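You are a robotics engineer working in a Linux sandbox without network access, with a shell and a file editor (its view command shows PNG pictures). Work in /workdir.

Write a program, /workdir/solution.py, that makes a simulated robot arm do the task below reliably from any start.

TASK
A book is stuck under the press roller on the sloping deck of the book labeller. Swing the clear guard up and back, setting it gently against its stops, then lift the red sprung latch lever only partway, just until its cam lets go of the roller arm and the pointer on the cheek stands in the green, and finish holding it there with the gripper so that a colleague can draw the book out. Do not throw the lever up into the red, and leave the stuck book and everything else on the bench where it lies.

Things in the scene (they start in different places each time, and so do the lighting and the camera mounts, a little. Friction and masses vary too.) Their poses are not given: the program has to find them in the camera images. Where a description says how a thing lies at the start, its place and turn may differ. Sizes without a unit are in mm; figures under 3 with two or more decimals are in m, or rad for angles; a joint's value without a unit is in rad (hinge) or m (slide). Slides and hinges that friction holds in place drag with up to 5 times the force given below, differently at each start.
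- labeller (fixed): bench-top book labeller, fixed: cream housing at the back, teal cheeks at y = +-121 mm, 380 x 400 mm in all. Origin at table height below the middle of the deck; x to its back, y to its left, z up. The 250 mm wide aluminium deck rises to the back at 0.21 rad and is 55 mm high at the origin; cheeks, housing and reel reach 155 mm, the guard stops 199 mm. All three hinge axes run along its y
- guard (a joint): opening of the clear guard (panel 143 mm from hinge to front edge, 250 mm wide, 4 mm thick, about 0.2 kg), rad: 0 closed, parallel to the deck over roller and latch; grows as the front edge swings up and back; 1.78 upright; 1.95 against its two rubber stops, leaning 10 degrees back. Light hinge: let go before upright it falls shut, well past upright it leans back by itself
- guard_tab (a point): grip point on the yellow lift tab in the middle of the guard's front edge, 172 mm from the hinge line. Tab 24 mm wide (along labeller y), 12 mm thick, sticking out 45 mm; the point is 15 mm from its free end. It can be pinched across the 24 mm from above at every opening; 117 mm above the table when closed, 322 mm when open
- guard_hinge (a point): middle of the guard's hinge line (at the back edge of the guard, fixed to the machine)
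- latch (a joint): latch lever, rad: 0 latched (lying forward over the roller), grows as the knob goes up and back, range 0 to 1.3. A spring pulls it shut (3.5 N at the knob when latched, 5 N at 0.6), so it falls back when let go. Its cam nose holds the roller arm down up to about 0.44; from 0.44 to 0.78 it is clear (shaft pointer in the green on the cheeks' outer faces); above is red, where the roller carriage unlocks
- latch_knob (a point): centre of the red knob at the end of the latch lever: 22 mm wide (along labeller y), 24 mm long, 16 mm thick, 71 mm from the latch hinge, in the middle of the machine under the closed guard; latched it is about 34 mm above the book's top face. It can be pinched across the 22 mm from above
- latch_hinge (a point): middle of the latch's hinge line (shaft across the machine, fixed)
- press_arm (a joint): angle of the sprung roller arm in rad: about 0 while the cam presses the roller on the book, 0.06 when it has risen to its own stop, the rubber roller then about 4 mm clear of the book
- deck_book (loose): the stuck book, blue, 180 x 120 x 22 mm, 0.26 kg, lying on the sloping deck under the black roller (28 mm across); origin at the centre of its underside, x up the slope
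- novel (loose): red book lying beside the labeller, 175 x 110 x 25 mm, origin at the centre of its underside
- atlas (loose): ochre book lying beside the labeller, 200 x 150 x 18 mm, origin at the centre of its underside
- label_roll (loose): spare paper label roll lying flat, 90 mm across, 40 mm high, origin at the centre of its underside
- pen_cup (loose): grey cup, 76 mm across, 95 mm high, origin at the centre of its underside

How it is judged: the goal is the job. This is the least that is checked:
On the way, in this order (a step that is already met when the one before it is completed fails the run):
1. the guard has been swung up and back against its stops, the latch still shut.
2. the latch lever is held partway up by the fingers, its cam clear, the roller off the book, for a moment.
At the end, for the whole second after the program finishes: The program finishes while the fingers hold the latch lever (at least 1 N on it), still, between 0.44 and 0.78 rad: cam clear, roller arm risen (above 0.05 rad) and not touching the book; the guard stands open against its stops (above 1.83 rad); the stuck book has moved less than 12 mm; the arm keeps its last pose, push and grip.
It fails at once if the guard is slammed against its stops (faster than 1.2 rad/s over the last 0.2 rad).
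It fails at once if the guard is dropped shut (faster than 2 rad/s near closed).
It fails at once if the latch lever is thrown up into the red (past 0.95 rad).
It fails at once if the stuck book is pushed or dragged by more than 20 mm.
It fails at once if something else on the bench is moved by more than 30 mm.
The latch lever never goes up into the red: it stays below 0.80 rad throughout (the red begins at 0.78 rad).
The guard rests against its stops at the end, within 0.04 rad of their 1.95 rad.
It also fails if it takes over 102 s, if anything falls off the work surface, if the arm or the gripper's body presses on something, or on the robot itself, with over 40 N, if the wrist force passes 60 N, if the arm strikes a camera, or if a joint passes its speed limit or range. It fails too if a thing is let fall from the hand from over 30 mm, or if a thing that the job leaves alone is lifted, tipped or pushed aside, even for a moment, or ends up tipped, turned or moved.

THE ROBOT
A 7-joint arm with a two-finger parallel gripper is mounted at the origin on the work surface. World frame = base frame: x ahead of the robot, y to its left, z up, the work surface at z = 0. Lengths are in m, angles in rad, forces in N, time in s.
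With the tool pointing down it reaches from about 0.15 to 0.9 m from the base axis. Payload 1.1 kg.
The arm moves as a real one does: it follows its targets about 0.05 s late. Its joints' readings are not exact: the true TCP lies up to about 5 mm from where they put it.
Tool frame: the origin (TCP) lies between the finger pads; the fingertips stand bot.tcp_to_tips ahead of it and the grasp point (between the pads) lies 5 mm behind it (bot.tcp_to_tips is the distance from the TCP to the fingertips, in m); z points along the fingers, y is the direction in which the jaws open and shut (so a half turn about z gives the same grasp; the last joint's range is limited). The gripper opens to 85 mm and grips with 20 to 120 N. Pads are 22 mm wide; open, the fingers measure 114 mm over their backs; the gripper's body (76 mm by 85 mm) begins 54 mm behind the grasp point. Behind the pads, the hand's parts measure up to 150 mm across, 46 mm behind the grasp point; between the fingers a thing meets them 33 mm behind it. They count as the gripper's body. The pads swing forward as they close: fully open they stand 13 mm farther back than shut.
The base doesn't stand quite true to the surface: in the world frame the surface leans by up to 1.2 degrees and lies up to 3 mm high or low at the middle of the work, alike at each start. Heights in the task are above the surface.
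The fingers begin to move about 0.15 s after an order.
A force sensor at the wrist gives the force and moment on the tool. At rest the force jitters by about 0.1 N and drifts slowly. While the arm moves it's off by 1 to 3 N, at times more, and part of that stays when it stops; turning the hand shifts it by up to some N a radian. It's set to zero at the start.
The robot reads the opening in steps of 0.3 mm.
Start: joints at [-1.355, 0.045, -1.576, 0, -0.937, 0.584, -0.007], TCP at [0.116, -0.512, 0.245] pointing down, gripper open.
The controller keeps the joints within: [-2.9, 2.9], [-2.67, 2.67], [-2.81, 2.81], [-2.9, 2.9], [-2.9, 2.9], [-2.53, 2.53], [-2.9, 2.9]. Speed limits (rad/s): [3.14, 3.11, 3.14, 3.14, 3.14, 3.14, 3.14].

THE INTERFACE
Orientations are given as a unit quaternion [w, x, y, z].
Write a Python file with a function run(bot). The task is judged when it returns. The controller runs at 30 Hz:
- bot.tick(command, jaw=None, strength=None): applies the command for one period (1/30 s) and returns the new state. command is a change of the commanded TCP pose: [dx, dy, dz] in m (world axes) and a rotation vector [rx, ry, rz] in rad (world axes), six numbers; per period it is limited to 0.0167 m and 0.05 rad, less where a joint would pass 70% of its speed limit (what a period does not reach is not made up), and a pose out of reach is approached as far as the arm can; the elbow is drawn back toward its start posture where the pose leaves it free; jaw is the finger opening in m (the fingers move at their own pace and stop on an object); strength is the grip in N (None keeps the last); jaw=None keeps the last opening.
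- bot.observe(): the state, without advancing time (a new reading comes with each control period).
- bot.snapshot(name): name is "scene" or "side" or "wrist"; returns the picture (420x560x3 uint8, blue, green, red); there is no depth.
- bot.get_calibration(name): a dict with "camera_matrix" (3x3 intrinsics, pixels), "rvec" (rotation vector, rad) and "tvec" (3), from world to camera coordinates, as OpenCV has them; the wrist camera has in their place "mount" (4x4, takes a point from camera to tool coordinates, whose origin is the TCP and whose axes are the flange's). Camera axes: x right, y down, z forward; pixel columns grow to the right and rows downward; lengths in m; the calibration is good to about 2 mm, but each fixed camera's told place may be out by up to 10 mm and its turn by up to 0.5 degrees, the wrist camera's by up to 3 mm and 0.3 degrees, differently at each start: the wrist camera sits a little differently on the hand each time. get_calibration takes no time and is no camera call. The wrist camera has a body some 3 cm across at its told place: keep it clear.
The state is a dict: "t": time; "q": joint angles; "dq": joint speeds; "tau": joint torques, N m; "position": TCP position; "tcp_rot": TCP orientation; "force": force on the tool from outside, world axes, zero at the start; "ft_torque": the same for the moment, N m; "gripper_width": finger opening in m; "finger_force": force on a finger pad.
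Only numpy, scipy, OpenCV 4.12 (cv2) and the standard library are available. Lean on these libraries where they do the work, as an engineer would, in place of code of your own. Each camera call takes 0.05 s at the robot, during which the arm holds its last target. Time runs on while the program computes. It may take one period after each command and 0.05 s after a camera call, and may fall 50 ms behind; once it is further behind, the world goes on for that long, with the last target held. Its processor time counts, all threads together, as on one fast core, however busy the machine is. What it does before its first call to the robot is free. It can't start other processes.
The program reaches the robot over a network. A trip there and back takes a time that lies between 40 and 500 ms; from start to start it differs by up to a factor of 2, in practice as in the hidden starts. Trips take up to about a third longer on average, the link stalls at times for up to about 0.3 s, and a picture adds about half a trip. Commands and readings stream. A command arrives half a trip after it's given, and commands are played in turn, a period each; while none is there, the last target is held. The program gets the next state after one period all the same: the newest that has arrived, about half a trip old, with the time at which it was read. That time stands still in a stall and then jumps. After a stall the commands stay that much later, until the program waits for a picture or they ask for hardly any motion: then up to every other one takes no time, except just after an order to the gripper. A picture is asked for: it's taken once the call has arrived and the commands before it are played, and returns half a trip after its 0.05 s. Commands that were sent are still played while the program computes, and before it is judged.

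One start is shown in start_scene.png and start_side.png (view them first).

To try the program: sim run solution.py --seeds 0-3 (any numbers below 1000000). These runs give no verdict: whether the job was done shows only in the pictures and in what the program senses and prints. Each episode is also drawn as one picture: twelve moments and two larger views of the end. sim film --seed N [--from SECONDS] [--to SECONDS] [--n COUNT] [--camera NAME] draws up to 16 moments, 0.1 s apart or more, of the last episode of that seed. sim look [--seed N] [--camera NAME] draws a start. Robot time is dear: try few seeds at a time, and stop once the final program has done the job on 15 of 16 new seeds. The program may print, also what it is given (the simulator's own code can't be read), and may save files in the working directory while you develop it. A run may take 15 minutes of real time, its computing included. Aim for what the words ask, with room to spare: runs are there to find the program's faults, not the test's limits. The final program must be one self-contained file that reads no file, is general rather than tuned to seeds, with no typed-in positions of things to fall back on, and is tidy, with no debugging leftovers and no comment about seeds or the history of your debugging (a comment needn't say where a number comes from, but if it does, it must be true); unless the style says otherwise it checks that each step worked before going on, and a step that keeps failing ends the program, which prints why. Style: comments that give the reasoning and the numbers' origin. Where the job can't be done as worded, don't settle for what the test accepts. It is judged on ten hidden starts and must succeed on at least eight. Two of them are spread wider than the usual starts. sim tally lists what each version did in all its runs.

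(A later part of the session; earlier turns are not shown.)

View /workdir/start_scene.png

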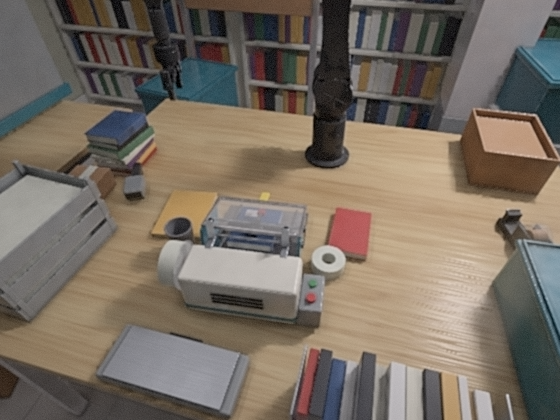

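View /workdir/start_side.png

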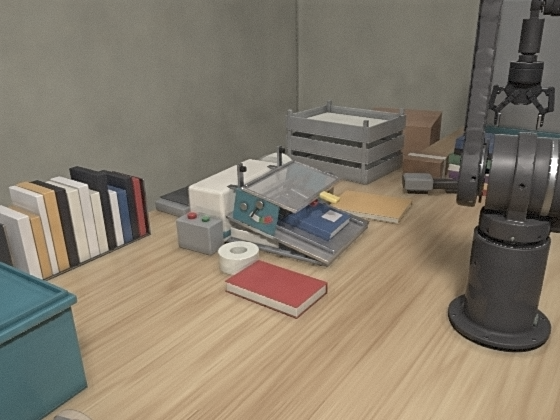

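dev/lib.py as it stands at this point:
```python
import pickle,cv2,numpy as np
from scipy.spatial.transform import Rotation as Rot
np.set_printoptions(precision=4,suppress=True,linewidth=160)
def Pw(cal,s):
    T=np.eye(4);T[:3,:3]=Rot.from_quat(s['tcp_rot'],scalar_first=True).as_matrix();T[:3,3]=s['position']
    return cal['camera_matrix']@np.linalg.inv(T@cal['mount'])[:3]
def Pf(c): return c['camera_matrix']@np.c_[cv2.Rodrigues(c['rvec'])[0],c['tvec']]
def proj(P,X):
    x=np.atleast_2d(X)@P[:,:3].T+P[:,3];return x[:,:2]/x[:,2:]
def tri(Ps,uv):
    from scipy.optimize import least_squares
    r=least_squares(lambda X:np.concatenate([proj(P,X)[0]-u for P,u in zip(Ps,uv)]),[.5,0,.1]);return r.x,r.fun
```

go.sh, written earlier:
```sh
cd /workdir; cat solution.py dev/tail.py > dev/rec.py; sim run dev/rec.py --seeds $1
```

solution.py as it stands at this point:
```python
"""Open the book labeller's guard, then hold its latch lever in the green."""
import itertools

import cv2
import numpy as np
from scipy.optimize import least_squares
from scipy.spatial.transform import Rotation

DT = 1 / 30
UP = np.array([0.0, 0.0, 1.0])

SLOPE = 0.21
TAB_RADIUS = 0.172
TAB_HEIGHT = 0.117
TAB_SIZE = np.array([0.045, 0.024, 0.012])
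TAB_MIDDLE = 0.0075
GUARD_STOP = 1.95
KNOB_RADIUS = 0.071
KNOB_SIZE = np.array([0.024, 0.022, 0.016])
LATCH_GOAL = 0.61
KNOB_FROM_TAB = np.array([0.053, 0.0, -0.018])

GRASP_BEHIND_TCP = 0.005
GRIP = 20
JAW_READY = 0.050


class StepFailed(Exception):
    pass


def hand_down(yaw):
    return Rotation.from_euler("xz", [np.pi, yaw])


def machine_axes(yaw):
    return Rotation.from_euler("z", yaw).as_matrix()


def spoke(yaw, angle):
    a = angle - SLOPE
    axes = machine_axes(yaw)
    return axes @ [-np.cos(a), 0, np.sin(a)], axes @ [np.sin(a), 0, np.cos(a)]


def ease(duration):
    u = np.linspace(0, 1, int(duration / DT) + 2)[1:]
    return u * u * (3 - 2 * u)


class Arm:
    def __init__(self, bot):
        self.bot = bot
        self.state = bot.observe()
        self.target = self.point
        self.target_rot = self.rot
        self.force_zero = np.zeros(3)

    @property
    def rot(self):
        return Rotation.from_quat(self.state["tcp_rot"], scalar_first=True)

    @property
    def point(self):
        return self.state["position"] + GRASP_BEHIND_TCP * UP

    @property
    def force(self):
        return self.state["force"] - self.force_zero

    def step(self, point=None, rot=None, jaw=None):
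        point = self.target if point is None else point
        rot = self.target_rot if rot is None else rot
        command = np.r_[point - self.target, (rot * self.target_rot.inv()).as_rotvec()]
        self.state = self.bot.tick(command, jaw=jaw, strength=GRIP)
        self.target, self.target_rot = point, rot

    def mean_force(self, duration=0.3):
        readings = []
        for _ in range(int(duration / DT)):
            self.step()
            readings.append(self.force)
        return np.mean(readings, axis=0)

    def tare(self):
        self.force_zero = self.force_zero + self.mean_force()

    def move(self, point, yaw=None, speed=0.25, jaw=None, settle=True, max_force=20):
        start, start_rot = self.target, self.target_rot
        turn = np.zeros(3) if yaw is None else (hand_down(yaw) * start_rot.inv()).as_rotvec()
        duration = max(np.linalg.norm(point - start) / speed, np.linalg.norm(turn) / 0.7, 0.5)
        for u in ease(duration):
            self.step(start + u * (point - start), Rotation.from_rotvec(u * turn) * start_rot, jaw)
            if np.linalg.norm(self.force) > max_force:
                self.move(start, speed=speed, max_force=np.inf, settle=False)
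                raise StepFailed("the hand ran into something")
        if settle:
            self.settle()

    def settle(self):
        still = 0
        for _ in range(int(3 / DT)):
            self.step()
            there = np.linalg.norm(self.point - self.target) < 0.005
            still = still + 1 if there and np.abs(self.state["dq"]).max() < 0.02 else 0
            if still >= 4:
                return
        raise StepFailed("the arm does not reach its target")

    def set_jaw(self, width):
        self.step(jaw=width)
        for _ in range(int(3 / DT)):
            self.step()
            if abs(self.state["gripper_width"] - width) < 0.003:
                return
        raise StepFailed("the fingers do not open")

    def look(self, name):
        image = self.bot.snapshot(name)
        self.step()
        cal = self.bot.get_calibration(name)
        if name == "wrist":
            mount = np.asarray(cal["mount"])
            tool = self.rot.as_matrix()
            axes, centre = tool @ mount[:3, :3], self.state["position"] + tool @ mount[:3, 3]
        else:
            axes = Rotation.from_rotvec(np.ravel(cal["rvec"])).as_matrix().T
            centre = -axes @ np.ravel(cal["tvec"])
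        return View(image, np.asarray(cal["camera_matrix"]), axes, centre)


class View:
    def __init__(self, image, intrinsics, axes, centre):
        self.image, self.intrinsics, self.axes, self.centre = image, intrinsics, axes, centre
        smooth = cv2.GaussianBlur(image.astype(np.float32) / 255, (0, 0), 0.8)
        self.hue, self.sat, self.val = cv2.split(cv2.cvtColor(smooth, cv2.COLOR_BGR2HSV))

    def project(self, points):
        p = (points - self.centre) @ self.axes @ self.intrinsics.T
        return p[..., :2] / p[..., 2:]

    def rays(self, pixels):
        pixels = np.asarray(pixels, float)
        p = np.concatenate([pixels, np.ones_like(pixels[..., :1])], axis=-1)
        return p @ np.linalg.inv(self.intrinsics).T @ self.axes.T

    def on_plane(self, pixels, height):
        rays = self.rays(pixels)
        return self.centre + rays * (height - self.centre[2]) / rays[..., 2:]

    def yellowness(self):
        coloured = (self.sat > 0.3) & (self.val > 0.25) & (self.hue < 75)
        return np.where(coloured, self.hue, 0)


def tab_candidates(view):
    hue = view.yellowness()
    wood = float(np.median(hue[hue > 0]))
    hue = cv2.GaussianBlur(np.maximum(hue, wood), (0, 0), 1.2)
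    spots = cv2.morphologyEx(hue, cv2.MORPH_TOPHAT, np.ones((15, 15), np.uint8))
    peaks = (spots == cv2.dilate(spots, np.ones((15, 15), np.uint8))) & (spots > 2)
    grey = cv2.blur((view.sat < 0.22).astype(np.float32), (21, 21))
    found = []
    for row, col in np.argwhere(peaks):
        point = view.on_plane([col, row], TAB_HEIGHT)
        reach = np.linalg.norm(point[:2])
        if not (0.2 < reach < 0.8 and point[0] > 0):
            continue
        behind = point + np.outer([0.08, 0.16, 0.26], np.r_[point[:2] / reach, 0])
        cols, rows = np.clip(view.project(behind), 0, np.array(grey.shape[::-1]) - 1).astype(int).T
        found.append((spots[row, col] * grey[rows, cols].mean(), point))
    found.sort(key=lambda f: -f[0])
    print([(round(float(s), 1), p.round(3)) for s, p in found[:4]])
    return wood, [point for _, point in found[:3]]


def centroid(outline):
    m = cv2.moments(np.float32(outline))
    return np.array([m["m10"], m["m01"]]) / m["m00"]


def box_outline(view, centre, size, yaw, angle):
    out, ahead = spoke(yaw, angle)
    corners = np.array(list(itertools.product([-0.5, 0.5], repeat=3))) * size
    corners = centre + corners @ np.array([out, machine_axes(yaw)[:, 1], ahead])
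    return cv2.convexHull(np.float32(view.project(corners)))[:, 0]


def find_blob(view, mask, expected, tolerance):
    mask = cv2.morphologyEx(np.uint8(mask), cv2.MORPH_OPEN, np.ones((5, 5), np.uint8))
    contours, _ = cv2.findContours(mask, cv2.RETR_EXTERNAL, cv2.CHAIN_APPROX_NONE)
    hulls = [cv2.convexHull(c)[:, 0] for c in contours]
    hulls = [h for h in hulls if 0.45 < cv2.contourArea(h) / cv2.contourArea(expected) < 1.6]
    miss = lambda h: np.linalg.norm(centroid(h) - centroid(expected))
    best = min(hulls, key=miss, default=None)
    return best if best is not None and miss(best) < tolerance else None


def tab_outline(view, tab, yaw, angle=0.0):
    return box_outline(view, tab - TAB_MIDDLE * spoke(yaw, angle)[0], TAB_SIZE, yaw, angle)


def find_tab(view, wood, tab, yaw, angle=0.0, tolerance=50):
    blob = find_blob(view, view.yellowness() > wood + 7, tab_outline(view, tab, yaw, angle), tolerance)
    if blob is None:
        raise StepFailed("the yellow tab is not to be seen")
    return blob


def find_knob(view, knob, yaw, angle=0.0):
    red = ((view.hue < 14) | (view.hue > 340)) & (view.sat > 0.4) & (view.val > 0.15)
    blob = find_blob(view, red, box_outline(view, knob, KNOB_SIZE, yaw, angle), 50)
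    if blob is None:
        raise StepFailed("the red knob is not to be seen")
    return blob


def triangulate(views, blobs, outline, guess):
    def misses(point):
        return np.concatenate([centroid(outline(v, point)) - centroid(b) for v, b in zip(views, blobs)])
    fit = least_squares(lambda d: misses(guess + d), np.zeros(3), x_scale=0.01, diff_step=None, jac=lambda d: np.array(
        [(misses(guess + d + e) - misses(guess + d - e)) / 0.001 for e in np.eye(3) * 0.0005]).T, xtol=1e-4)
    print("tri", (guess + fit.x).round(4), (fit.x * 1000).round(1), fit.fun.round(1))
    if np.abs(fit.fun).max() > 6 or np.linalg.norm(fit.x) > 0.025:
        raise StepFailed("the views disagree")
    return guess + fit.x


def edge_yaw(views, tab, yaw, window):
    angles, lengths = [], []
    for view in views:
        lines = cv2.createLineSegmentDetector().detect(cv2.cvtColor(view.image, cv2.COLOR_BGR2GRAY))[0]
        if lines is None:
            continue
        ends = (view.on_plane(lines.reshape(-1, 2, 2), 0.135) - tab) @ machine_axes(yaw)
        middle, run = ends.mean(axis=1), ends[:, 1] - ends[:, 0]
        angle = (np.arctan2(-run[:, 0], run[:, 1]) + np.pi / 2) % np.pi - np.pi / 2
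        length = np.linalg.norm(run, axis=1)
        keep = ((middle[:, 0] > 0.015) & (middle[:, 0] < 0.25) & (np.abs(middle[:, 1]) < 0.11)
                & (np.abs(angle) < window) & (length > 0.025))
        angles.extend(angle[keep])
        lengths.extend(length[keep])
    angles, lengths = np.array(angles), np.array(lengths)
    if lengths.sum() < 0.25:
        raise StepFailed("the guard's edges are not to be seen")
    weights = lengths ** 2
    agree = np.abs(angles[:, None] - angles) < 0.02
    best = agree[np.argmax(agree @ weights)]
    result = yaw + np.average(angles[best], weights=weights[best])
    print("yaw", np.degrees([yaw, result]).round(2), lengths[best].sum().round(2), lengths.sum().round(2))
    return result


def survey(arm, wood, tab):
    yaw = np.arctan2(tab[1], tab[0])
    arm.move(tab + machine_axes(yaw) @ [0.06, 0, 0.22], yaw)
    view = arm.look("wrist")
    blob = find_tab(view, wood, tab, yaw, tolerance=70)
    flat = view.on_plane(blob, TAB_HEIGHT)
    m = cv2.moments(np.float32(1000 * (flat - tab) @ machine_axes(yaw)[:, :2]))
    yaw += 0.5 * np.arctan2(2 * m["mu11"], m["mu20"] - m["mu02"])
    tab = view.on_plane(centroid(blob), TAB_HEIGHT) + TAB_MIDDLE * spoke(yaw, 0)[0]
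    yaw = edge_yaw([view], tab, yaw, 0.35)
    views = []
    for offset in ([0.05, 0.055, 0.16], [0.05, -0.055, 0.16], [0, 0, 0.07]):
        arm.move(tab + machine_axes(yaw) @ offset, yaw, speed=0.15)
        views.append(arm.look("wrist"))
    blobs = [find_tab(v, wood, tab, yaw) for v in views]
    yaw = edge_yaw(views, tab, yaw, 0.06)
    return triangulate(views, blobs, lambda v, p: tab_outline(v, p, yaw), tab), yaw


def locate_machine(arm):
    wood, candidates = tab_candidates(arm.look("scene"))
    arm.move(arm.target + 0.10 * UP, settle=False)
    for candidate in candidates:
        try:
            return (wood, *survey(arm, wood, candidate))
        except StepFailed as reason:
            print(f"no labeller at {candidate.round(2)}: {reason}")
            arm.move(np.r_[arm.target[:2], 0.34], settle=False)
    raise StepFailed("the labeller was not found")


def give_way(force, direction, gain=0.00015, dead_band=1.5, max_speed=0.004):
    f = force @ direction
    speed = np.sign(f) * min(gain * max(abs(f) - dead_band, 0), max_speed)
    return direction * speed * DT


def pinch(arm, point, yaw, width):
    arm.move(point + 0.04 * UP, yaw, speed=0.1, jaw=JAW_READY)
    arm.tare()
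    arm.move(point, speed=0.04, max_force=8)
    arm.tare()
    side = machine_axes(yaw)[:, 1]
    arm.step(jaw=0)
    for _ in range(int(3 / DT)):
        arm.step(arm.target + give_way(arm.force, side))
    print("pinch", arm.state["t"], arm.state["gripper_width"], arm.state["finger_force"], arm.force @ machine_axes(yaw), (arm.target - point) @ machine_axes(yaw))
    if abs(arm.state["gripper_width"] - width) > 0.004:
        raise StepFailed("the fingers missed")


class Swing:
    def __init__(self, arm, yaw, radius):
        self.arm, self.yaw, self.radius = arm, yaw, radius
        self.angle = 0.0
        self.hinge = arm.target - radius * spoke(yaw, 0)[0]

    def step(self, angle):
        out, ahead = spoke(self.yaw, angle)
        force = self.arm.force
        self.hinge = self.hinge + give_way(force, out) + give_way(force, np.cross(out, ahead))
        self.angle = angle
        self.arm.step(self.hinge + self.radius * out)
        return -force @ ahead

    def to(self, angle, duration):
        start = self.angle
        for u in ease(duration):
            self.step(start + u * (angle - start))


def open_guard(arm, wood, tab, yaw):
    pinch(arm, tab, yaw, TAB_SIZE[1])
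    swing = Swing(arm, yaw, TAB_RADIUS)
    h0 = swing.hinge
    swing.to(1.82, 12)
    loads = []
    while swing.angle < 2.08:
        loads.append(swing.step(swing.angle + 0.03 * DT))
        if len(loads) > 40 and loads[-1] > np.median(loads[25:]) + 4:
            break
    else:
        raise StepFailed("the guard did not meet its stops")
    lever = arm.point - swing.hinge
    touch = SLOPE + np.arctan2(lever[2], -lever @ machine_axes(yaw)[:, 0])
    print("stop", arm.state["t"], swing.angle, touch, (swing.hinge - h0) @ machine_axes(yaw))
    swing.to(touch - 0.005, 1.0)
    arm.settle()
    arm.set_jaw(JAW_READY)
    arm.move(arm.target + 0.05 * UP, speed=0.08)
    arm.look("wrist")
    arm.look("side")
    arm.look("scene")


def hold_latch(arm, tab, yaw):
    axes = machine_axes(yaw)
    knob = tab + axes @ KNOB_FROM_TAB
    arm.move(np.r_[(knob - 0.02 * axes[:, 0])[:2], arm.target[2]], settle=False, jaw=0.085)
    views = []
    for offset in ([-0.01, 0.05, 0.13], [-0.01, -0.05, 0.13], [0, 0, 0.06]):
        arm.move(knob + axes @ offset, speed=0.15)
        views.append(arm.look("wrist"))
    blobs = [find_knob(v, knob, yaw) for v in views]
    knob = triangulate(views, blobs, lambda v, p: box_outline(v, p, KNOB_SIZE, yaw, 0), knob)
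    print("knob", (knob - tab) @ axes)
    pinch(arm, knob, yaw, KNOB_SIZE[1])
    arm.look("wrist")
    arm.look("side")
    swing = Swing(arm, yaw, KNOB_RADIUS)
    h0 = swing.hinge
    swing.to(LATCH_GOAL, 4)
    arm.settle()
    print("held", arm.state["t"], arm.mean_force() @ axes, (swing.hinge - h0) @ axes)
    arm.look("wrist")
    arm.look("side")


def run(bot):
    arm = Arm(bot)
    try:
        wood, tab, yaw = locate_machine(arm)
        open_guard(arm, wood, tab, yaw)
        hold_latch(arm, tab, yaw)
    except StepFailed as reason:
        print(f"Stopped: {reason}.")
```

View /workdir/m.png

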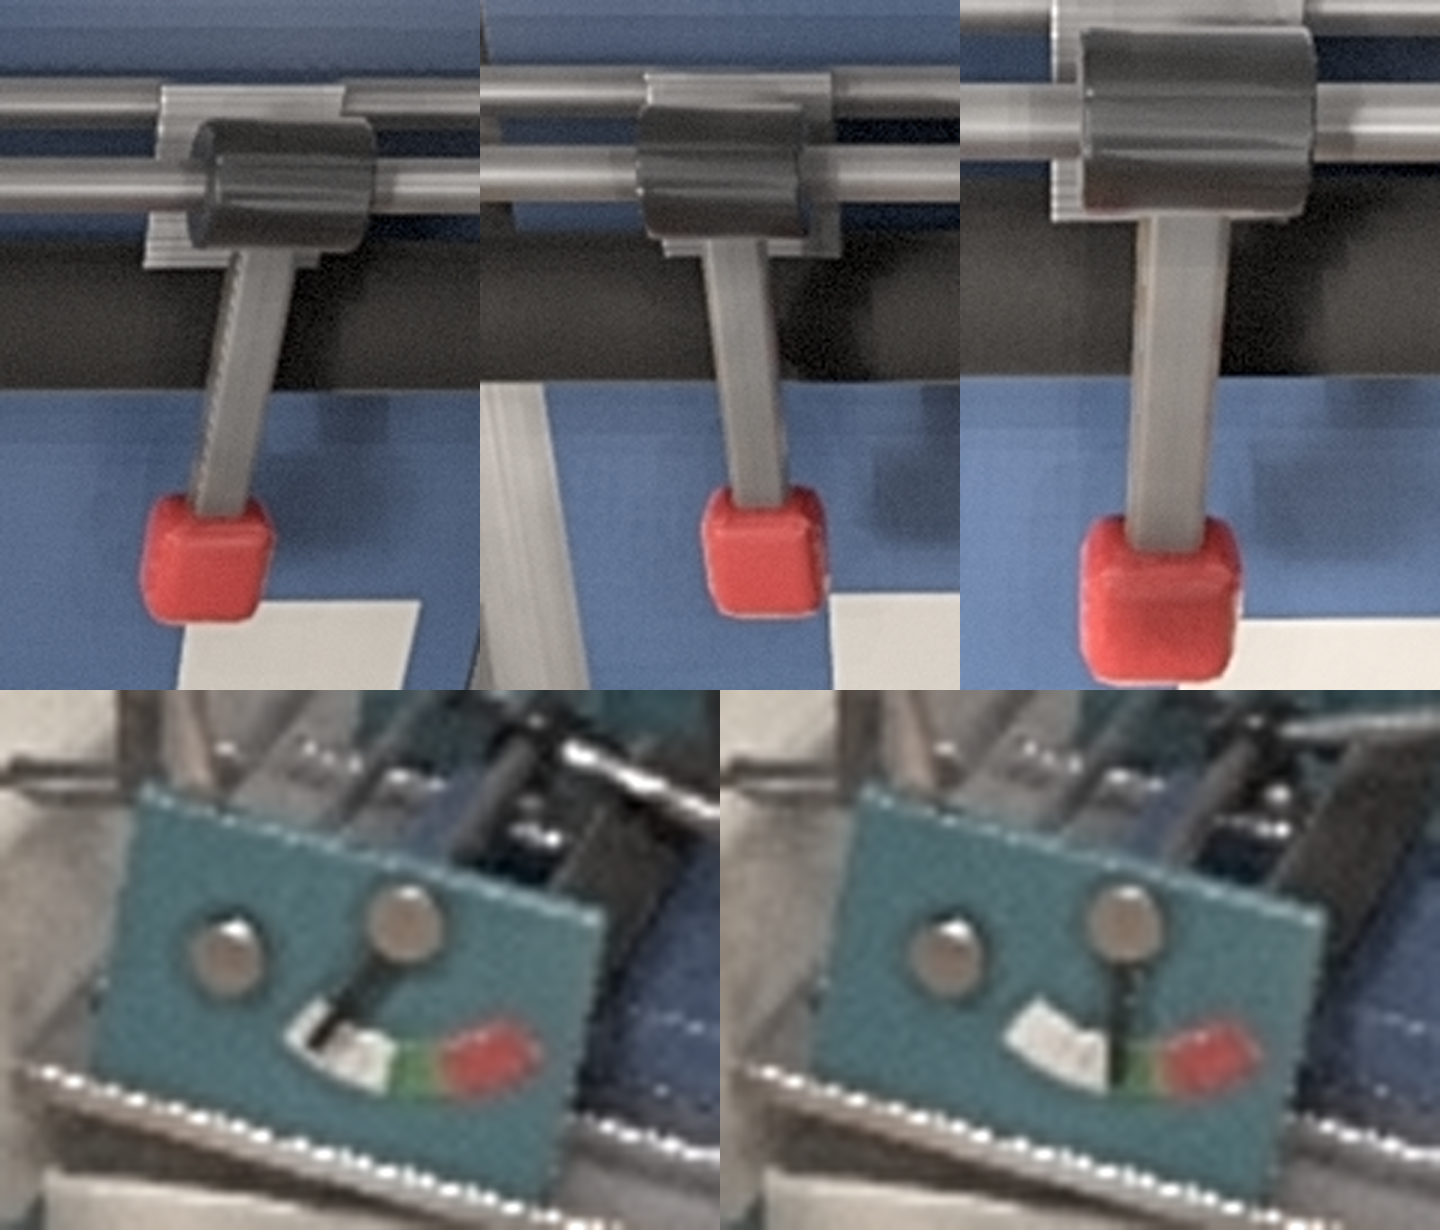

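```bash
cd /workdir; cat > dev/a5.py <<'E'
from lib import *
L=pickle.load(open('dev/log_66364.pkl','rb'))
S=L['snaps'];P={i:Pw(L['cal']['wrist'],L['ticks'][S[i][2]][2]) for i in (8,9,10,11)}
A=Rot.from_euler('z',24.89,degrees=True).as_matrix();knob=np.array([0.4849,-0.047,0.0993])
def u(i,x,y):
    o={8:(330,0,0),9:(120,0,480),10:(250,50,960)}[i];return np.array([(x-o[2])/3+o[0]-.33,y/3+o[1]-.33])
for n,o in dict(hub=[(8,283,184),(9,725,172),(10,1196,122)],knob=[(8,207,558),(9,765,552),(10,1161,599)],levtop=[(8,220,514),(9,759,505),(10,1166,548)],lev2=[(8,267,252),(9,738,240),(10,1184,216)]).items():
    X,r=tri([P[a[0]] for a in o],[u(*a) for a in o]);print(n,(X-knob)@A*1000,r.round(1))
# pointer in side view
Ps=Pf(L['cal']['side']);M=Ps;c=-np.linalg.solve(M[:,:3],M[:,3])
def op(x,y,yy):
    d=np.linalg.solve(M[:,:3],[(x%720)/9+195-.44,(y-690)/9+200-.44,1])@A;cc=(c-knob)@A;return ((cc+d*(yy-cc[1])/d[1])*1000)[[0,2]]
cap=op(405,922,.131)
print(cap)
for n,p in dict(p0=(316,1045,.129),p1=(1118,1085,.129),w0=(300,1015,.125),g0=(392,1070,.125),g1=(442,1072,.125),r=(525,1035,.125)).items():
    d=op(*p)-cap;print(n,d,np.arctan2(-d[0],-d[1]))
for i in (11,):
    print(Rot.from_quat(L['ticks'][S[i][2]][2]['tcp_rot'],scalar_first=True).apply([0,0,1])@A)
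print(Rot.from_quat(L['ticks'][-1][2]['tcp_rot'],scalar_first=True).apply([0,0,1])@A,L['ticks'][-1][2]['position']@A)
E
python3 dev/a5.py
```

```text
hub [66.1537 -0.9073 29.2049] [ 1.3 -2.3  1.   2.5 -1.6 -0.1]
knob [ 0.7101 -0.1301  2.0937] [ 0.8 -1.4  1.   0.9 -1.3  0.4]
levtop [10.5079 -0.2972  8.2553] [ 0.8 -1.8  0.8  1.5 -1.2  0.2]
lev2 [55.7893 -0.8058 22.5177] [ 0.5 -1.8  0.   2.9 -0.4 -0.8]
[67.6927 17.2112]
p0 [ 23.2531 -34.1136] -0.5982949776104622
p1 [  3.5284 -42.7719] -0.08230732101632178
w0 [ 28.1298 -28.5231] -0.7784561511636415
g0 [  6.0308 -40.8951] -0.14641494588970805
g1 [ -6.1884 -40.3588] 0.15214854886463205
r [-26.5661 -29.0701] 0.7404221551798732
[ 0.0007 -0.0001 -1.    ]
[-0.0134  0.0065 -0.9999] [ 0.417  -0.2473  0.1331]
```

```bash
cd /workdir; cat > solution.py <<'E'
"""Open the book labeller's guard, then hold its latch lever in the green.

The scene camera finds the yellow tab roughly; the wrist camera then measures the
tab and the machine's heading, and later the knob. Tab and knob are both pinched
from above with the jaws along the hinge, so the hand can stay vertical and only
has to travel on a circle while the part pivots between the pads.

Units are m, rad, N and s; hues are in degrees. Offsets "in machine axes" are
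(to its back, to its left, up).
"""
import itertools
from typing import NamedTuple

import cv2
import numpy as np
from scipy.optimize import least_squares
from scipy.spatial.transform import Rotation

DT = 1 / 30
UP = np.array([0.0, 0.0, 1.0])


class Lever(NamedTuple):
    """A hinged part with a box-shaped handle."""
    name: str
    radius: float   # hinge to grip point
    droop: float    # how far below the horizontal it points at angle 0
    size: tuple     # of the handle: along the lever, along the hinge, thickness
    inset: float    # middle of the handle, from the grip point toward the hinge


# Sizes are from the task sheet. The closed guard is parallel to the 0.21 rad deck, and
# its grip point is 15 mm from the end of the 45 mm tab, so 7.5 mm from the middle.
GUARD = Lever("yellow tab", 0.172, 0.21, (0.045, 0.024, 0.012), 0.0075)
# The latch's droop was triangulated in wrist pictures: shaft 65 mm behind the knob, 27 mm above.
LATCH = Lever("red knob", 0.071, 0.39, (0.024, 0.022, 0.016), 0.0)
# Also triangulated, in machine axes. It only aims the camera at the knob.
KNOB_FROM_TAB = np.array([0.054, 0.0, -0.015])

TAB_HEIGHT = 0.117      # closed (task sheet)
GUARD_STOP = 1.95       # task sheet
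GREEN = (0.44, 0.78)    # task sheet
# The knob creeps down the pads as it pivots: by the cheek's pointer, the lever
# trails the hand by about this angle.
LATCH_CREEP = 0.03

GRASP_BEHIND_TCP = 0.005    # task sheet
GRIP = 20                   # the gripper's least, so that the handles can pivot in the pads
JAW_OPEN = 0.085
JAW_READY = 0.050           # 13 mm clear on each side of a handle
TRAVEL_HEIGHT = 0.34        # fingertips over 0.1 m above the guard stops (199 mm)


class StepFailed(Exception):
    """A step did not work; the message says why."""


class Unsafe(Exception):
    """Something went wrong with a part in hand, and letting go to retry could drop it."""


# ---------------------------------------------------------------- geometry

def machine_axes(yaw):
    """Columns: the machine's back, left and up directions in the world."""
    return Rotation.from_euler("z", yaw).as_matrix()


def lever_axes(lever, yaw, angle):
    """Unit vectors: from hinge to handle, along the hinge, and the way the handle opens."""
    c, s = np.cos(angle - lever.droop), np.sin(angle - lever.droop)
    return np.array([[-c, 0, s], [0, 1, 0], [s, 0, c]]) @ machine_axes(yaw).T


def hinge_of(lever, yaw, grip):
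    """The hinge that belongs to the grip point of the shut lever."""
    return grip - lever.radius * lever_axes(lever, yaw, 0)[0]


def angle_of(lever, yaw, hinge, point):
    """The opening at which the lever points at `point`."""
    out, _, ahead = lever_axes(lever, yaw, 0) @ (point - hinge)
    return np.arctan2(ahead, out)


def ease(duration):
    """0 to 1, a value per period, starting and ending at rest."""
    u = np.linspace(0, 1, int(duration / DT) + 2)[1:]
    return u * u * (3 - 2 * u)


# ---------------------------------------------------------------- vision

class View:
    """A picture, with the pose of the camera that took it."""

    def __init__(self, image, intrinsics, axes, centre):
        self.image, self.intrinsics, self.axes, self.centre = image, intrinsics, axes, centre
        smooth = cv2.GaussianBlur(image.astype(np.float32) / 255, (0, 0), 0.8)
        self.hue, self.sat, self.val = cv2.split(cv2.cvtColor(smooth, cv2.COLOR_BGR2HSV))

    def project(self, points):
        p = (points - self.centre) @ self.axes @ self.intrinsics.T
        return p[..., :2] / p[..., 2:]

    def on_plane(self, pixels, height):
        """Where the pixels' rays meet the horizontal plane at `height`."""
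        pixels = np.asarray(pixels, float)
        p = np.concatenate([pixels, np.ones_like(pixels[..., :1])], axis=-1)
        rays = p @ np.linalg.inv(self.intrinsics).T @ self.axes.T
        return self.centre + rays * (height - self.centre[2]) / rays[..., 2:]

    def warm_hue(self):
        """Hue of the clearly coloured red-to-yellow pixels, 0 elsewhere."""
        return np.where((self.sat > 0.27) & (self.val > 0.2) & (self.hue < 75), self.hue, 0)

    def masks(self, lever):
        """Trial masks for a handle: several thresholds, since the light's colour varies."""
        if lever is GUARD:  # in pictures the wood's hue is near 30 and the tab's near 48
            hue = self.warm_hue()
            return [hue > limit for limit in range(32, 50, 3)]
        red = ((self.hue < 16) | (self.hue > 335)) & (self.val > 0.12)
        return [red & (self.sat > limit) for limit in (0.25, 0.35, 0.45)]


def tab_candidates(view):
    """Places where the scene camera may be seeing the tab, the likeliest first.

    The tab is a spot under 15 px wide that is yellower than its surroundings (the
    top-hat filter drops the much larger ochre book), with the grey machine behind it.
    """
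    hue = view.warm_hue()
    wood = np.median(hue[hue > 0])
    hue = cv2.GaussianBlur(np.maximum(hue, wood), (0, 0), 1.2)
    window = np.ones((15, 15), np.uint8)
    spots = cv2.morphologyEx(hue, cv2.MORPH_TOPHAT, window)
    grey = cv2.blur(np.float32(view.sat < 0.22), (21, 21))
    found = []
    for row, col in np.argwhere((spots == cv2.dilate(spots, window)) & (spots > 2)):
        point = view.on_plane([col, row], TAB_HEIGHT)
        reach = np.linalg.norm(point[:2])
        if point[0] > 0 and 0.2 < reach < 0.75:  # farther out, the open guard is beyond reach
            behind = point + np.outer([0.08, 0.16, 0.26], np.r_[point[:2] / reach, 0])
            cols, rows = np.clip(view.project(behind), 0, np.array(grey.shape[::-1]) - 1).astype(int).T
            found.append((spots[row, col] * grey[rows, cols].mean(), point))
    return [point for score, point in sorted(found, key=lambda f: -f[0]) if score > 0.5]


def centroid(outline):
    m = cv2.moments(np.float32(outline))
    return np.array([m["m10"], m["m01"]]) / m["m00"]


def silhouette(view, lever, grip, yaw, angle):
    """The outline that the handle would have in the picture with its grip point at `grip`."""
    corners = np.array(list(itertools.product([-0.5, 0.5], repeat=3))) * lever.size
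    corners = grip + (corners - [lever.inset, 0, 0]) @ lever_axes(lever, yaw, angle)
    return cv2.convexHull(np.float32(view.project(corners)))[:, 0]


def find_handle(view, lever, grip, yaw, angle=0.0):
    """The handle's outline near where it is expected, or None.

    Of the solid blobs within 70 px (some 40 mm), it takes the one nearest in size to
    the model. Rounded edges make the real outline a little smaller than the box's.
    """
    expected = silhouette(view, lever, grip, yaw, angle)
    best, least_error = None, 0.5
    for mask in view.masks(lever):
        mask = cv2.morphologyEx(np.uint8(mask), cv2.MORPH_OPEN, np.ones((5, 5), np.uint8))
        for contour in cv2.findContours(mask, cv2.RETR_EXTERNAL, cv2.CHAIN_APPROX_SIMPLE)[0]:
            hull = cv2.convexHull(contour)[:, 0]
            area = cv2.contourArea(hull)
            if area < 100 or cv2.contourArea(contour) < 0.75 * area:
                continue
            error = abs(np.log(area / (0.9 * cv2.contourArea(expected))))
            if error < least_error and np.linalg.norm(centroid(hull) - centroid(expected)) < 70:
                best, least_error = hull, error
    return best


def grip_pixel(view, lever, grip, yaw, angle=0.0):
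    """Where the grip point is in the picture, or None.

    An outline's centroid is not the grip point's image; the model gives the difference.
    """
    outline = find_handle(view, lever, grip, yaw, angle)
    if outline is None:
        return None
    return view.project(grip) + centroid(outline) - centroid(silhouette(view, lever, grip, yaw, angle))


def triangulate(views, lever, guess, yaw):
    """The shut lever's grip point, from at least two of the views."""
    seen = [(view, grip_pixel(view, lever, guess, yaw)) for view in views]
    seen = [(view, pixel) for view, pixel in seen if pixel is not None]
    if len(seen) < 2:
        raise StepFailed(f"the {lever.name} shows in fewer than two pictures")
    fit = least_squares(lambda p: np.concatenate([view.project(p) - pixel for view, pixel in seen]), guess)
    # Good pictures agree to 3 px, and the guess is rarely out by more than a few mm.
    if np.abs(fit.fun).max() > 7 or np.linalg.norm(fit.x - guess) > 0.02:
        raise StepFailed(f"the pictures disagree about the {lever.name}")
    return fit.x


def edge_yaw(views, tab, yaw, window):
    """The machine's heading, within `window` of `yaw`, from the edges that run across it.

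    Guard frame, shafts and roller are horizontal and parallel. Projected onto any
    horizontal plane they keep their direction, so their heights need not be known.
    """
    ends = np.empty((0, 2, 3))
    for view in views:
        lines = cv2.createLineSegmentDetector().detect(cv2.cvtColor(view.image, cv2.COLOR_BGR2GRAY))[0]
        if lines is not None:
            ends = np.concatenate([ends, view.on_plane(lines.reshape(-1, 2, 2), TAB_HEIGHT)])
    ends = (ends - tab) @ machine_axes(yaw)
    middle, span = ends.mean(axis=1), ends[:, 1] - ends[:, 0]
    turn = np.arctan2(span[:, 1], span[:, 0]) % np.pi - np.pi / 2
    length = np.linalg.norm(span, axis=1)
    # Only lines inside the machine's outline count: the wood grain has a direction of its own.
    inside = (middle[:, 0] > 0.015) & (middle[:, 0] < 0.25) & (np.abs(middle[:, 1]) < 0.11)
    keep = inside & (np.abs(turn) < window) & (length > 0.025)
    turn, length = turn[keep], length[keep]
    if length.sum() < 0.25:  # less than one edge of the guard
        raise StepFailed("the guard's edges are not to be seen")
    agree = np.abs(turn[:, None] - turn) < 0.02
    best = agree[np.argmax(agree @ length ** 2)]
    return yaw + np.average(turn[best], weights=length[best] ** 2)


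# ---------------------------------------------------------------- motion

class Arm:
    """Absolute targets for the grasp point of the hand, which always points down."""

    def __init__(self, bot):
        self.bot = bot
        self.state = bot.observe()
        self.target, self.target_rot = self.point, self.rot
        self.force_zero = np.zeros(3)

    @property
    def rot(self):
        return Rotation.from_quat(self.state["tcp_rot"], scalar_first=True)

    @property
    def point(self):
        return self.state["position"] - self.rot.apply([0, 0, GRASP_BEHIND_TCP])

    @property
    def force(self):
        return self.state["force"] - self.force_zero

    def holds(self, lever):
        return abs(self.state["gripper_width"] - lever.size[1]) < 0.004 and self.state["finger_force"] > 5

    def step(self, point=None, rot=None, jaw=None):
        point = self.target if point is None else point
        rot = self.target_rot if rot is None else rot
        command = np.r_[point - self.target, (rot * self.target_rot.inv()).as_rotvec()]
        self.state = self.bot.tick(command, jaw=jaw, strength=GRIP)
        self.target, self.target_rot = point, rot

    def wait(self, duration):
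        """Hold the target; returns the mean force meanwhile."""
        forces = []
        for _ in range(round(duration / DT)):
            self.step()
            forces.append(self.force)
        return np.mean(forces, axis=0)

    def tare(self):
        self.force_zero = self.force_zero + self.wait(0.2)

    def move(self, point, yaw=None, speed=0.2, jaw=None, max_force=20):
        """Go straight to `point` and come to rest; go back if the hand meets something.

        With a yaw, the jaws end up along the machine's hinges and the camera toward its back.
        Peak speeds are 1.5 times the means given here, well inside the per-period limits.
        """
        start, start_rot = self.target, self.target_rot
        rot = start_rot if yaw is None else Rotation.from_euler("xz", [np.pi, yaw])
        turn = (rot * start_rot.inv()).as_rotvec()
        for u in ease(max(np.linalg.norm(point - start) / speed, np.linalg.norm(turn) / 0.6, 0.5)):
            self.step(start + u * (point - start), Rotation.from_rotvec(u * turn) * start_rot, jaw)
            if np.linalg.norm(self.force) > max_force:
                self.move(start, speed=speed, max_force=np.inf)
                raise StepFailed("the hand ran into something")
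        # Readings are up to half a second old, so arrival is judged by them and not by the clock.
        still = 0
        for _ in range(round(3 / DT)):
            self.step()
            there = np.linalg.norm(self.point - self.target) < 0.006
            still = still + 1 if there and np.abs(self.state["dq"]).max() < 0.02 else 0
            if still == 4:
                return
        raise StepFailed("the arm does not reach its target")

    def release(self):
        """Let go and rise 50 mm, which takes the fingertips past the end of either handle."""
        for _ in range(round(3 / DT)):
            self.step(jaw=JAW_READY)
            if self.state["gripper_width"] > JAW_READY - 0.003:
                return self.move(self.target + 0.05 * UP, speed=0.08)
        raise Unsafe("the fingers do not open")

    def look(self, name):
        image = self.bot.snapshot(name)
        self.step()  # a fresh reading to go with the picture
        cal = self.bot.get_calibration(name)
        if name == "wrist":
            mount, tool = np.asarray(cal["mount"]), self.rot.as_matrix()
            axes, centre = tool @ mount[:3, :3], self.state["position"] + tool @ mount[:3, 3]
        else:
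            axes = Rotation.from_rotvec(np.ravel(cal["rvec"])).as_matrix().T
            centre = -axes @ np.ravel(cal["tvec"])
        return View(image, np.asarray(cal["camera_matrix"]), axes, centre)

    def look_around(self, point, yaw, offsets):
        """Wrist pictures with the hand at offsets (machine axes) from `point`."""
        views = []
        for offset in offsets:
            self.move(point + machine_axes(yaw) @ offset, yaw, speed=0.15, jaw=JAW_OPEN)
            views.append(self.look("wrist"))
        return views


class Swing:
    """Pinches a lever's handle and carries it round the hinge."""

    def __init__(self, arm, lever, yaw):
        self.arm, self.lever, self.yaw = arm, lever, yaw
        self.angle = self.hinge = self.centre = None

    def pinch(self, grip, angle=0.0):
        """Come down on the handle, which stands at `angle`, and close on it."""
        arm = self.arm
        arm.move(grip + 0.04 * UP, self.yaw, speed=0.1, jaw=JAW_READY)
        arm.tare()
        arm.move(grip, speed=0.04, max_force=8)
        arm.tare()
        spoke = self.lever.radius * lever_axes(self.lever, self.yaw, angle)[0]
        self.angle = angle
        self.hinge = arm.point - spoke      # for reading the angle off the hand's position
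        self.centre = arm.target - spoke    # of the commanded circle
        arm.step(jaw=0)
        for _ in range(10):
            arm.wait(0.3)
            if arm.holds(self.lever):
                arm.wait(0.3)
                return
        arm.release()
        raise StepFailed(f"the fingers did not close on the {self.lever.name}")

    def hand_angle(self):
        return angle_of(self.lever, self.yaw, self.hinge, self.arm.point)

    def step(self, angle):
        """One period along the circle; returns the force that resists opening.

        The circle's centre yields to forces that the hinge would only have to bear
        (radial and axial). The gain, 0.15 mm/s per N beyond the sensor's 1.5 N or so
        of error, is low enough for a round trip of half a second.
        """
        axes = lever_axes(self.lever, self.yaw, angle)
        force = axes @ self.arm.force
        if np.linalg.norm(force) > 35:  # about twice a normal swing's peak; the limit is 60 N
            raise Unsafe(f"the {self.lever.name} is jammed")
        if not self.arm.holds(self.lever):
            raise Unsafe(f"the {self.lever.name} slipped from the fingers")
        excess = force[:2] - np.clip(force[:2], -1.5, 1.5)
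        self.centre = self.centre + 0.00015 * DT * excess @ axes[:2]
        self.angle = angle
        self.arm.step(self.centre + self.lever.radius * axes[0])
        return -force[2]

    def to(self, angle, duration):
        start = self.angle
        for u in ease(duration):
            self.step(start + u * (angle - start))


# ---------------------------------------------------------------- the job

def survey(arm, tab):
    """From a rough place of the tab: its grip point and the machine's heading."""
    yaw = np.arctan2(tab[1], tab[0])  # to begin with, assume that the machine faces the robot
    arm.move(np.r_[arm.target[:2], TRAVEL_HEIGHT])
    arm.move(tab + machine_axes(yaw) @ [0.06, 0, TRAVEL_HEIGHT - TAB_HEIGHT], yaw, jaw=JAW_OPEN)
    view = arm.look("wrist")
    outline = find_handle(view, GUARD, tab, yaw)
    if outline is None:
        raise StepFailed("the wrist camera sees no yellow tab")
    # The tab's long axis tells front-to-back edges from crosswise ones; these then refine it.
    flat = (view.on_plane(outline, TAB_HEIGHT) - tab) @ machine_axes(yaw)
    m = cv2.moments(np.float32(1000 * flat[:, :2]))
    yaw += 0.5 * np.arctan2(2 * m["mu11"], m["mu20"] - m["mu02"])
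    tab = view.on_plane(centroid(outline), TAB_HEIGHT) + GUARD.inset * lever_axes(GUARD, yaw, 0)[0]
    yaw = edge_yaw([view], tab, yaw, 0.35)
    # A stereo pair for the height, then a close look from where the hand will come down.
    views = arm.look_around(tab, yaw, [(0.05, 0.055, 0.16), (0.05, -0.055, 0.16), (0, 0, 0.07)])
    yaw = edge_yaw(views, tab, yaw, 0.06)
    return triangulate(views, GUARD, tab, yaw), yaw


def grip_guard(arm, candidate):
    """Returns the swing that holds the tab, and the closed tab's grip point."""
    tab, yaw = survey(arm, candidate)
    print(f"Tab at {tab.round(4)}, machine heading {np.degrees(yaw):.1f} degrees.")
    swing = Swing(arm, GUARD, yaw)
    swing.pinch(tab)
    return swing, tab


def set_against_stops(swing):
    """Creep back until the stops are felt, then ease off and let go.

    At 0.03 rad/s (5 mm/s) the hand runs on by about 3 mm before it hears of the touch.
    Pivoting in the pads takes a few N, so the touch is a rise over the load so far.
    """
    loads = []
    while not (len(loads) > 40 and min(loads[-3:]) > np.median(loads[20:]) + 4
               and swing.hand_angle() > GUARD_STOP - 0.07):
        if swing.angle > GUARD_STOP + 0.2:
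            raise Unsafe("the guard's stops were not felt")
        loads.append(swing.step(swing.angle + 0.03 * DT))
    print(f"Stops felt with the hand at {swing.hand_angle():.3f} rad.")
    # Bring the target back to just short of where the hand is, so the rubber is unloaded.
    swing.to(angle_of(GUARD, swing.yaw, swing.centre, swing.arm.point) - 0.01, 0.7)
    swing.arm.wait(1.0)
    swing.arm.release()


def seen_guard_angle(arm, hinge, yaw):
    """The open guard's angle and grip point, from the tab's place in a wrist picture."""
    def grip(angle):
        return hinge + GUARD.radius * lever_axes(GUARD, yaw, angle)[0]

    view = arm.look("wrist")
    pixel = grip_pixel(view, GUARD, grip(GUARD_STOP), yaw, GUARD_STOP)
    if pixel is None:
        raise Unsafe("the tab is not where the open guard should have it")
    angle = least_squares(lambda a: view.project(grip(a[0])) - pixel, [GUARD_STOP]).x[0]
    return angle, grip(angle)


def open_guard(arm, swing, tab):
    hinge = hinge_of(GUARD, swing.yaw, tab)
    # Under 0.25 rad/s throughout, ending 0.12 rad (20 mm) short of the stops.
    swing.to(GUARD_STOP - 0.12, 12)
    for last_try in (False, True):
        set_against_stops(swing)
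        angle, grip = seen_guard_angle(arm, hinge, swing.yaw)
        print(f"Guard seen at {angle:.3f} rad.")
        # The bench's lean and the arm's 5 mm of error make this reading good to 0.05 rad.
        if angle > GUARD_STOP - 0.07:
            return
        if not last_try:
            swing.pinch(grip, angle)
    raise StepFailed("the guard does not stay against its stops")


def hold_latch(arm, tab, yaw):
    knob = tab + machine_axes(yaw) @ KNOB_FROM_TAB
    # Forward first, then down, to stay clear of the open guard. Over the knob the wrist
    # camera, 74 mm behind the fingers, is still some 40 mm in front of the panel.
    arm.move(np.r_[knob[:2], arm.target[2]])
    views = arm.look_around(knob, yaw, [(-0.01, 0.05, 0.13), (-0.01, -0.05, 0.13), (0, 0, 0.06)])
    knob = triangulate(views, LATCH, knob, yaw)
    swing = Swing(arm, LATCH, yaw)
    swing.pinch(knob)

    # The arm sags by several mm under the spring, so the lift is topped up from the measured
    # position. Even the target stays out of the red, in case the sag should vanish.
    goal = np.mean(GREEN)
    swing.to(goal, 4)
    for _ in range(3):
        arm.wait(1.0)
        short = goal + LATCH_CREEP - swing.hand_angle()
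        if abs(short) < 0.02:
            break
        swing.to(min(swing.angle + short, GREEN[1] - 0.03), 1.0)
    pull = -arm.wait(1.0) @ lever_axes(LATCH, yaw, goal)[2]
    angle = swing.hand_angle() - LATCH_CREEP
    in_pads = find_handle(arm.look("wrist"), LATCH, arm.point, yaw, angle) is not None
    print(f"Latch at about {angle:.2f} rad, pulling back with {pull:.1f} N.")
    # The spring pulls with 5 N here; the 0.1 rad allowed leaves 0.07 to either end of the green.
    if not (arm.holds(LATCH) and in_pads and pull > 2 and abs(angle - goal) < 0.1):
        swing.to(0, 3)
        arm.wait(1.0)
        arm.release()
        raise StepFailed("the latch could not be held in the green")


def first_success(what, attempts):
    """The result of the first attempt that works."""
    for attempt in attempts:
        try:
            return attempt()
        except StepFailed as reason:
            print(f"Could not {what}: {reason}.")
    raise StepFailed(f"every attempt to {what} failed")


def run(bot):
    arm = Arm(bot)
    try:
        candidates = tab_candidates(arm.look("scene"))
        if not candidates:
            raise StepFailed("the scene camera sees no yellow tab")
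        # The best candidate gets a second chance after the runner-up.
        tries = candidates[:2] + candidates[:1]
        swing, tab = first_success("grip the guard", [lambda c=c: grip_guard(arm, c) for c in tries])
        open_guard(arm, swing, tab)
        first_success("hold the latch", [lambda: hold_latch(arm, tab, swing.yaw)] * 2)
        print("Done: the guard is open and the latch is held in the green.")
    except (StepFailed, Unsafe) as reason:
        print(f"Stopped: {reason}.")
E
cat > dev/ev.py <<'E'
from lib import *
import sys,re
# rectified left cheek and guard from the last side picture, plus the last wrist picture
txt=open(sys.argv[1]).read();T=[]
for blk in txt.split('seed ')[1:]:
    k=re.search(r'log (\d+)',blk)
    m=re.findall(r'Tab at \[(.*?)\], machine heading (\S+)',blk)
    if not k or not m: continue
    tab=np.array(m[-1][0].split(),float);A=Rot.from_euler('z',float(m[-1][1]),degrees=True).as_matrix()
    L=pickle.load(open(f'dev/log_{k[1]}.pkl','rb'));P=Pf(L['cal']['side']);im=L['snaps'][-1][1]
    def rect(x0,x1,z0,z1,n,m,y):
        x,z=np.meshgrid(np.linspace(x1,x0,n),np.linspace(z1,z0,m));X=np.stack([x,x*0+y,z],-1).reshape(-1,3)@A.T+tab
        u=proj(P,X).reshape(m,n,2).astype(np.float32);return cv2.remap(im,u[...,0],u[...,1],cv2.INTER_CUBIC)
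    a=rect(.06,.18,-.065,.04,320,280,.127);g=rect(.12,.26,.0,.21,187,280,.125)
    for ang,col in((1.95,(0,255,255)),):
        p=np.array([(.26-.168)/.14*187+18,(.21-.036)/.21*280]);d=np.array([np.cos(ang-.21),-np.sin(ang-.21)])*190
        cv2.line(g,tuple(p.astype(int)),tuple((p+d).astype(int)),col,1,cv2.LINE_AA)
    w=[s for s in L['snaps'] if s[0]=='wrist'][-1][1][140:420,235:435]
    t=np.hstack([a,g,w]);cv2.putText(t,blk.split(':')[0],(5,22),0,.8,(0,255,255),2);T.append(t)
c=2 if len(T)<9 else 3
while len(T)%c:T.append(T[0]*0)
cv2.imwrite('m.png',np.vstack([np.hstack(T[i:i+c]) for i in range(0,len(T),c)]))
E
sh dev/go.sh 1-4 | tee dev/o1.txt; python3 dev/ev.py dev/o1.txt
```

View /workdir/m.png

```text
seed 1: ran (40.49 s)
  peaks (forces smoothed over 0.04 s; joint_speed as a share of its limit): {'wrist_N': 20.03, 'joint_speed': 0.23}
  printed:
    Tab at [ 0.4155 -0.0427  0.1172], machine heading -13.3 degrees.
    Stops felt with the hand at 1.990 rad.
    Stopped: the tab is not where the open guard should have it.
    log 02261
seed 2: ran (58.55 s, 0.17 s of it while the program computed)
  peaks (forces smoothed over 0.04 s; joint_speed as a share of its limit): {'wrist_N': 17.53, 'joint_speed': 0.25}
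  printed:
    Tab at [0.4318 0.0633 0.1187], machine heading 21.5 degrees.
    Stops felt with the hand at 1.988 rad.
    Guard seen at 1.942 rad.
    Latch at about 0.60 rad, pulling back with 9.7 N.
    Done: the guard is open and the latch is held in the green.
    log 51271
seed 3: ran (57.22 s, 0.05 s of it while the program computed)
  peaks (forces smoothed over 0.04 s; joint_speed as a share of its limit): {'wrist_N': 15.57, 'joint_speed': 0.22}
  printed:
    Tab at [ 0.4369 -0.0743  0.1176], machine heading 11.2 degrees.
    Stops felt with the hand at 1.982 rad.
    Guard seen at 1.940 rad.
    Latch at about 0.61 rad, pulling back with 9.9 N.
    Done: the guard is open and the latch is held in the green.
    log 51069
seed 4: ran (37.85 s, 0.11 s of it while the program computed)
  peaks (forces smoothed over 0.04 s; joint_speed as a share of its limit): {'wrist_N': 15.83, 'joint_speed': 0.32}
  printed:
    Tab at [0.4914 0.03   0.1149], machine heading -14.9 degrees.
    Stops felt with the hand at 1.979 rad.
    Stopped: the tab is not where the open guard should have it.
    log 88738
seed 1 drawn, picture: /workdir/pics/film_7_1.png
seed 2 drawn, picture: /workdir/pics/film_7_2.png
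seed 3 drawn, picture: /workdir/pics/film_7_3.png
seed 4 drawn, picture: /workdir/pics/film_7_4.png
4 run
```

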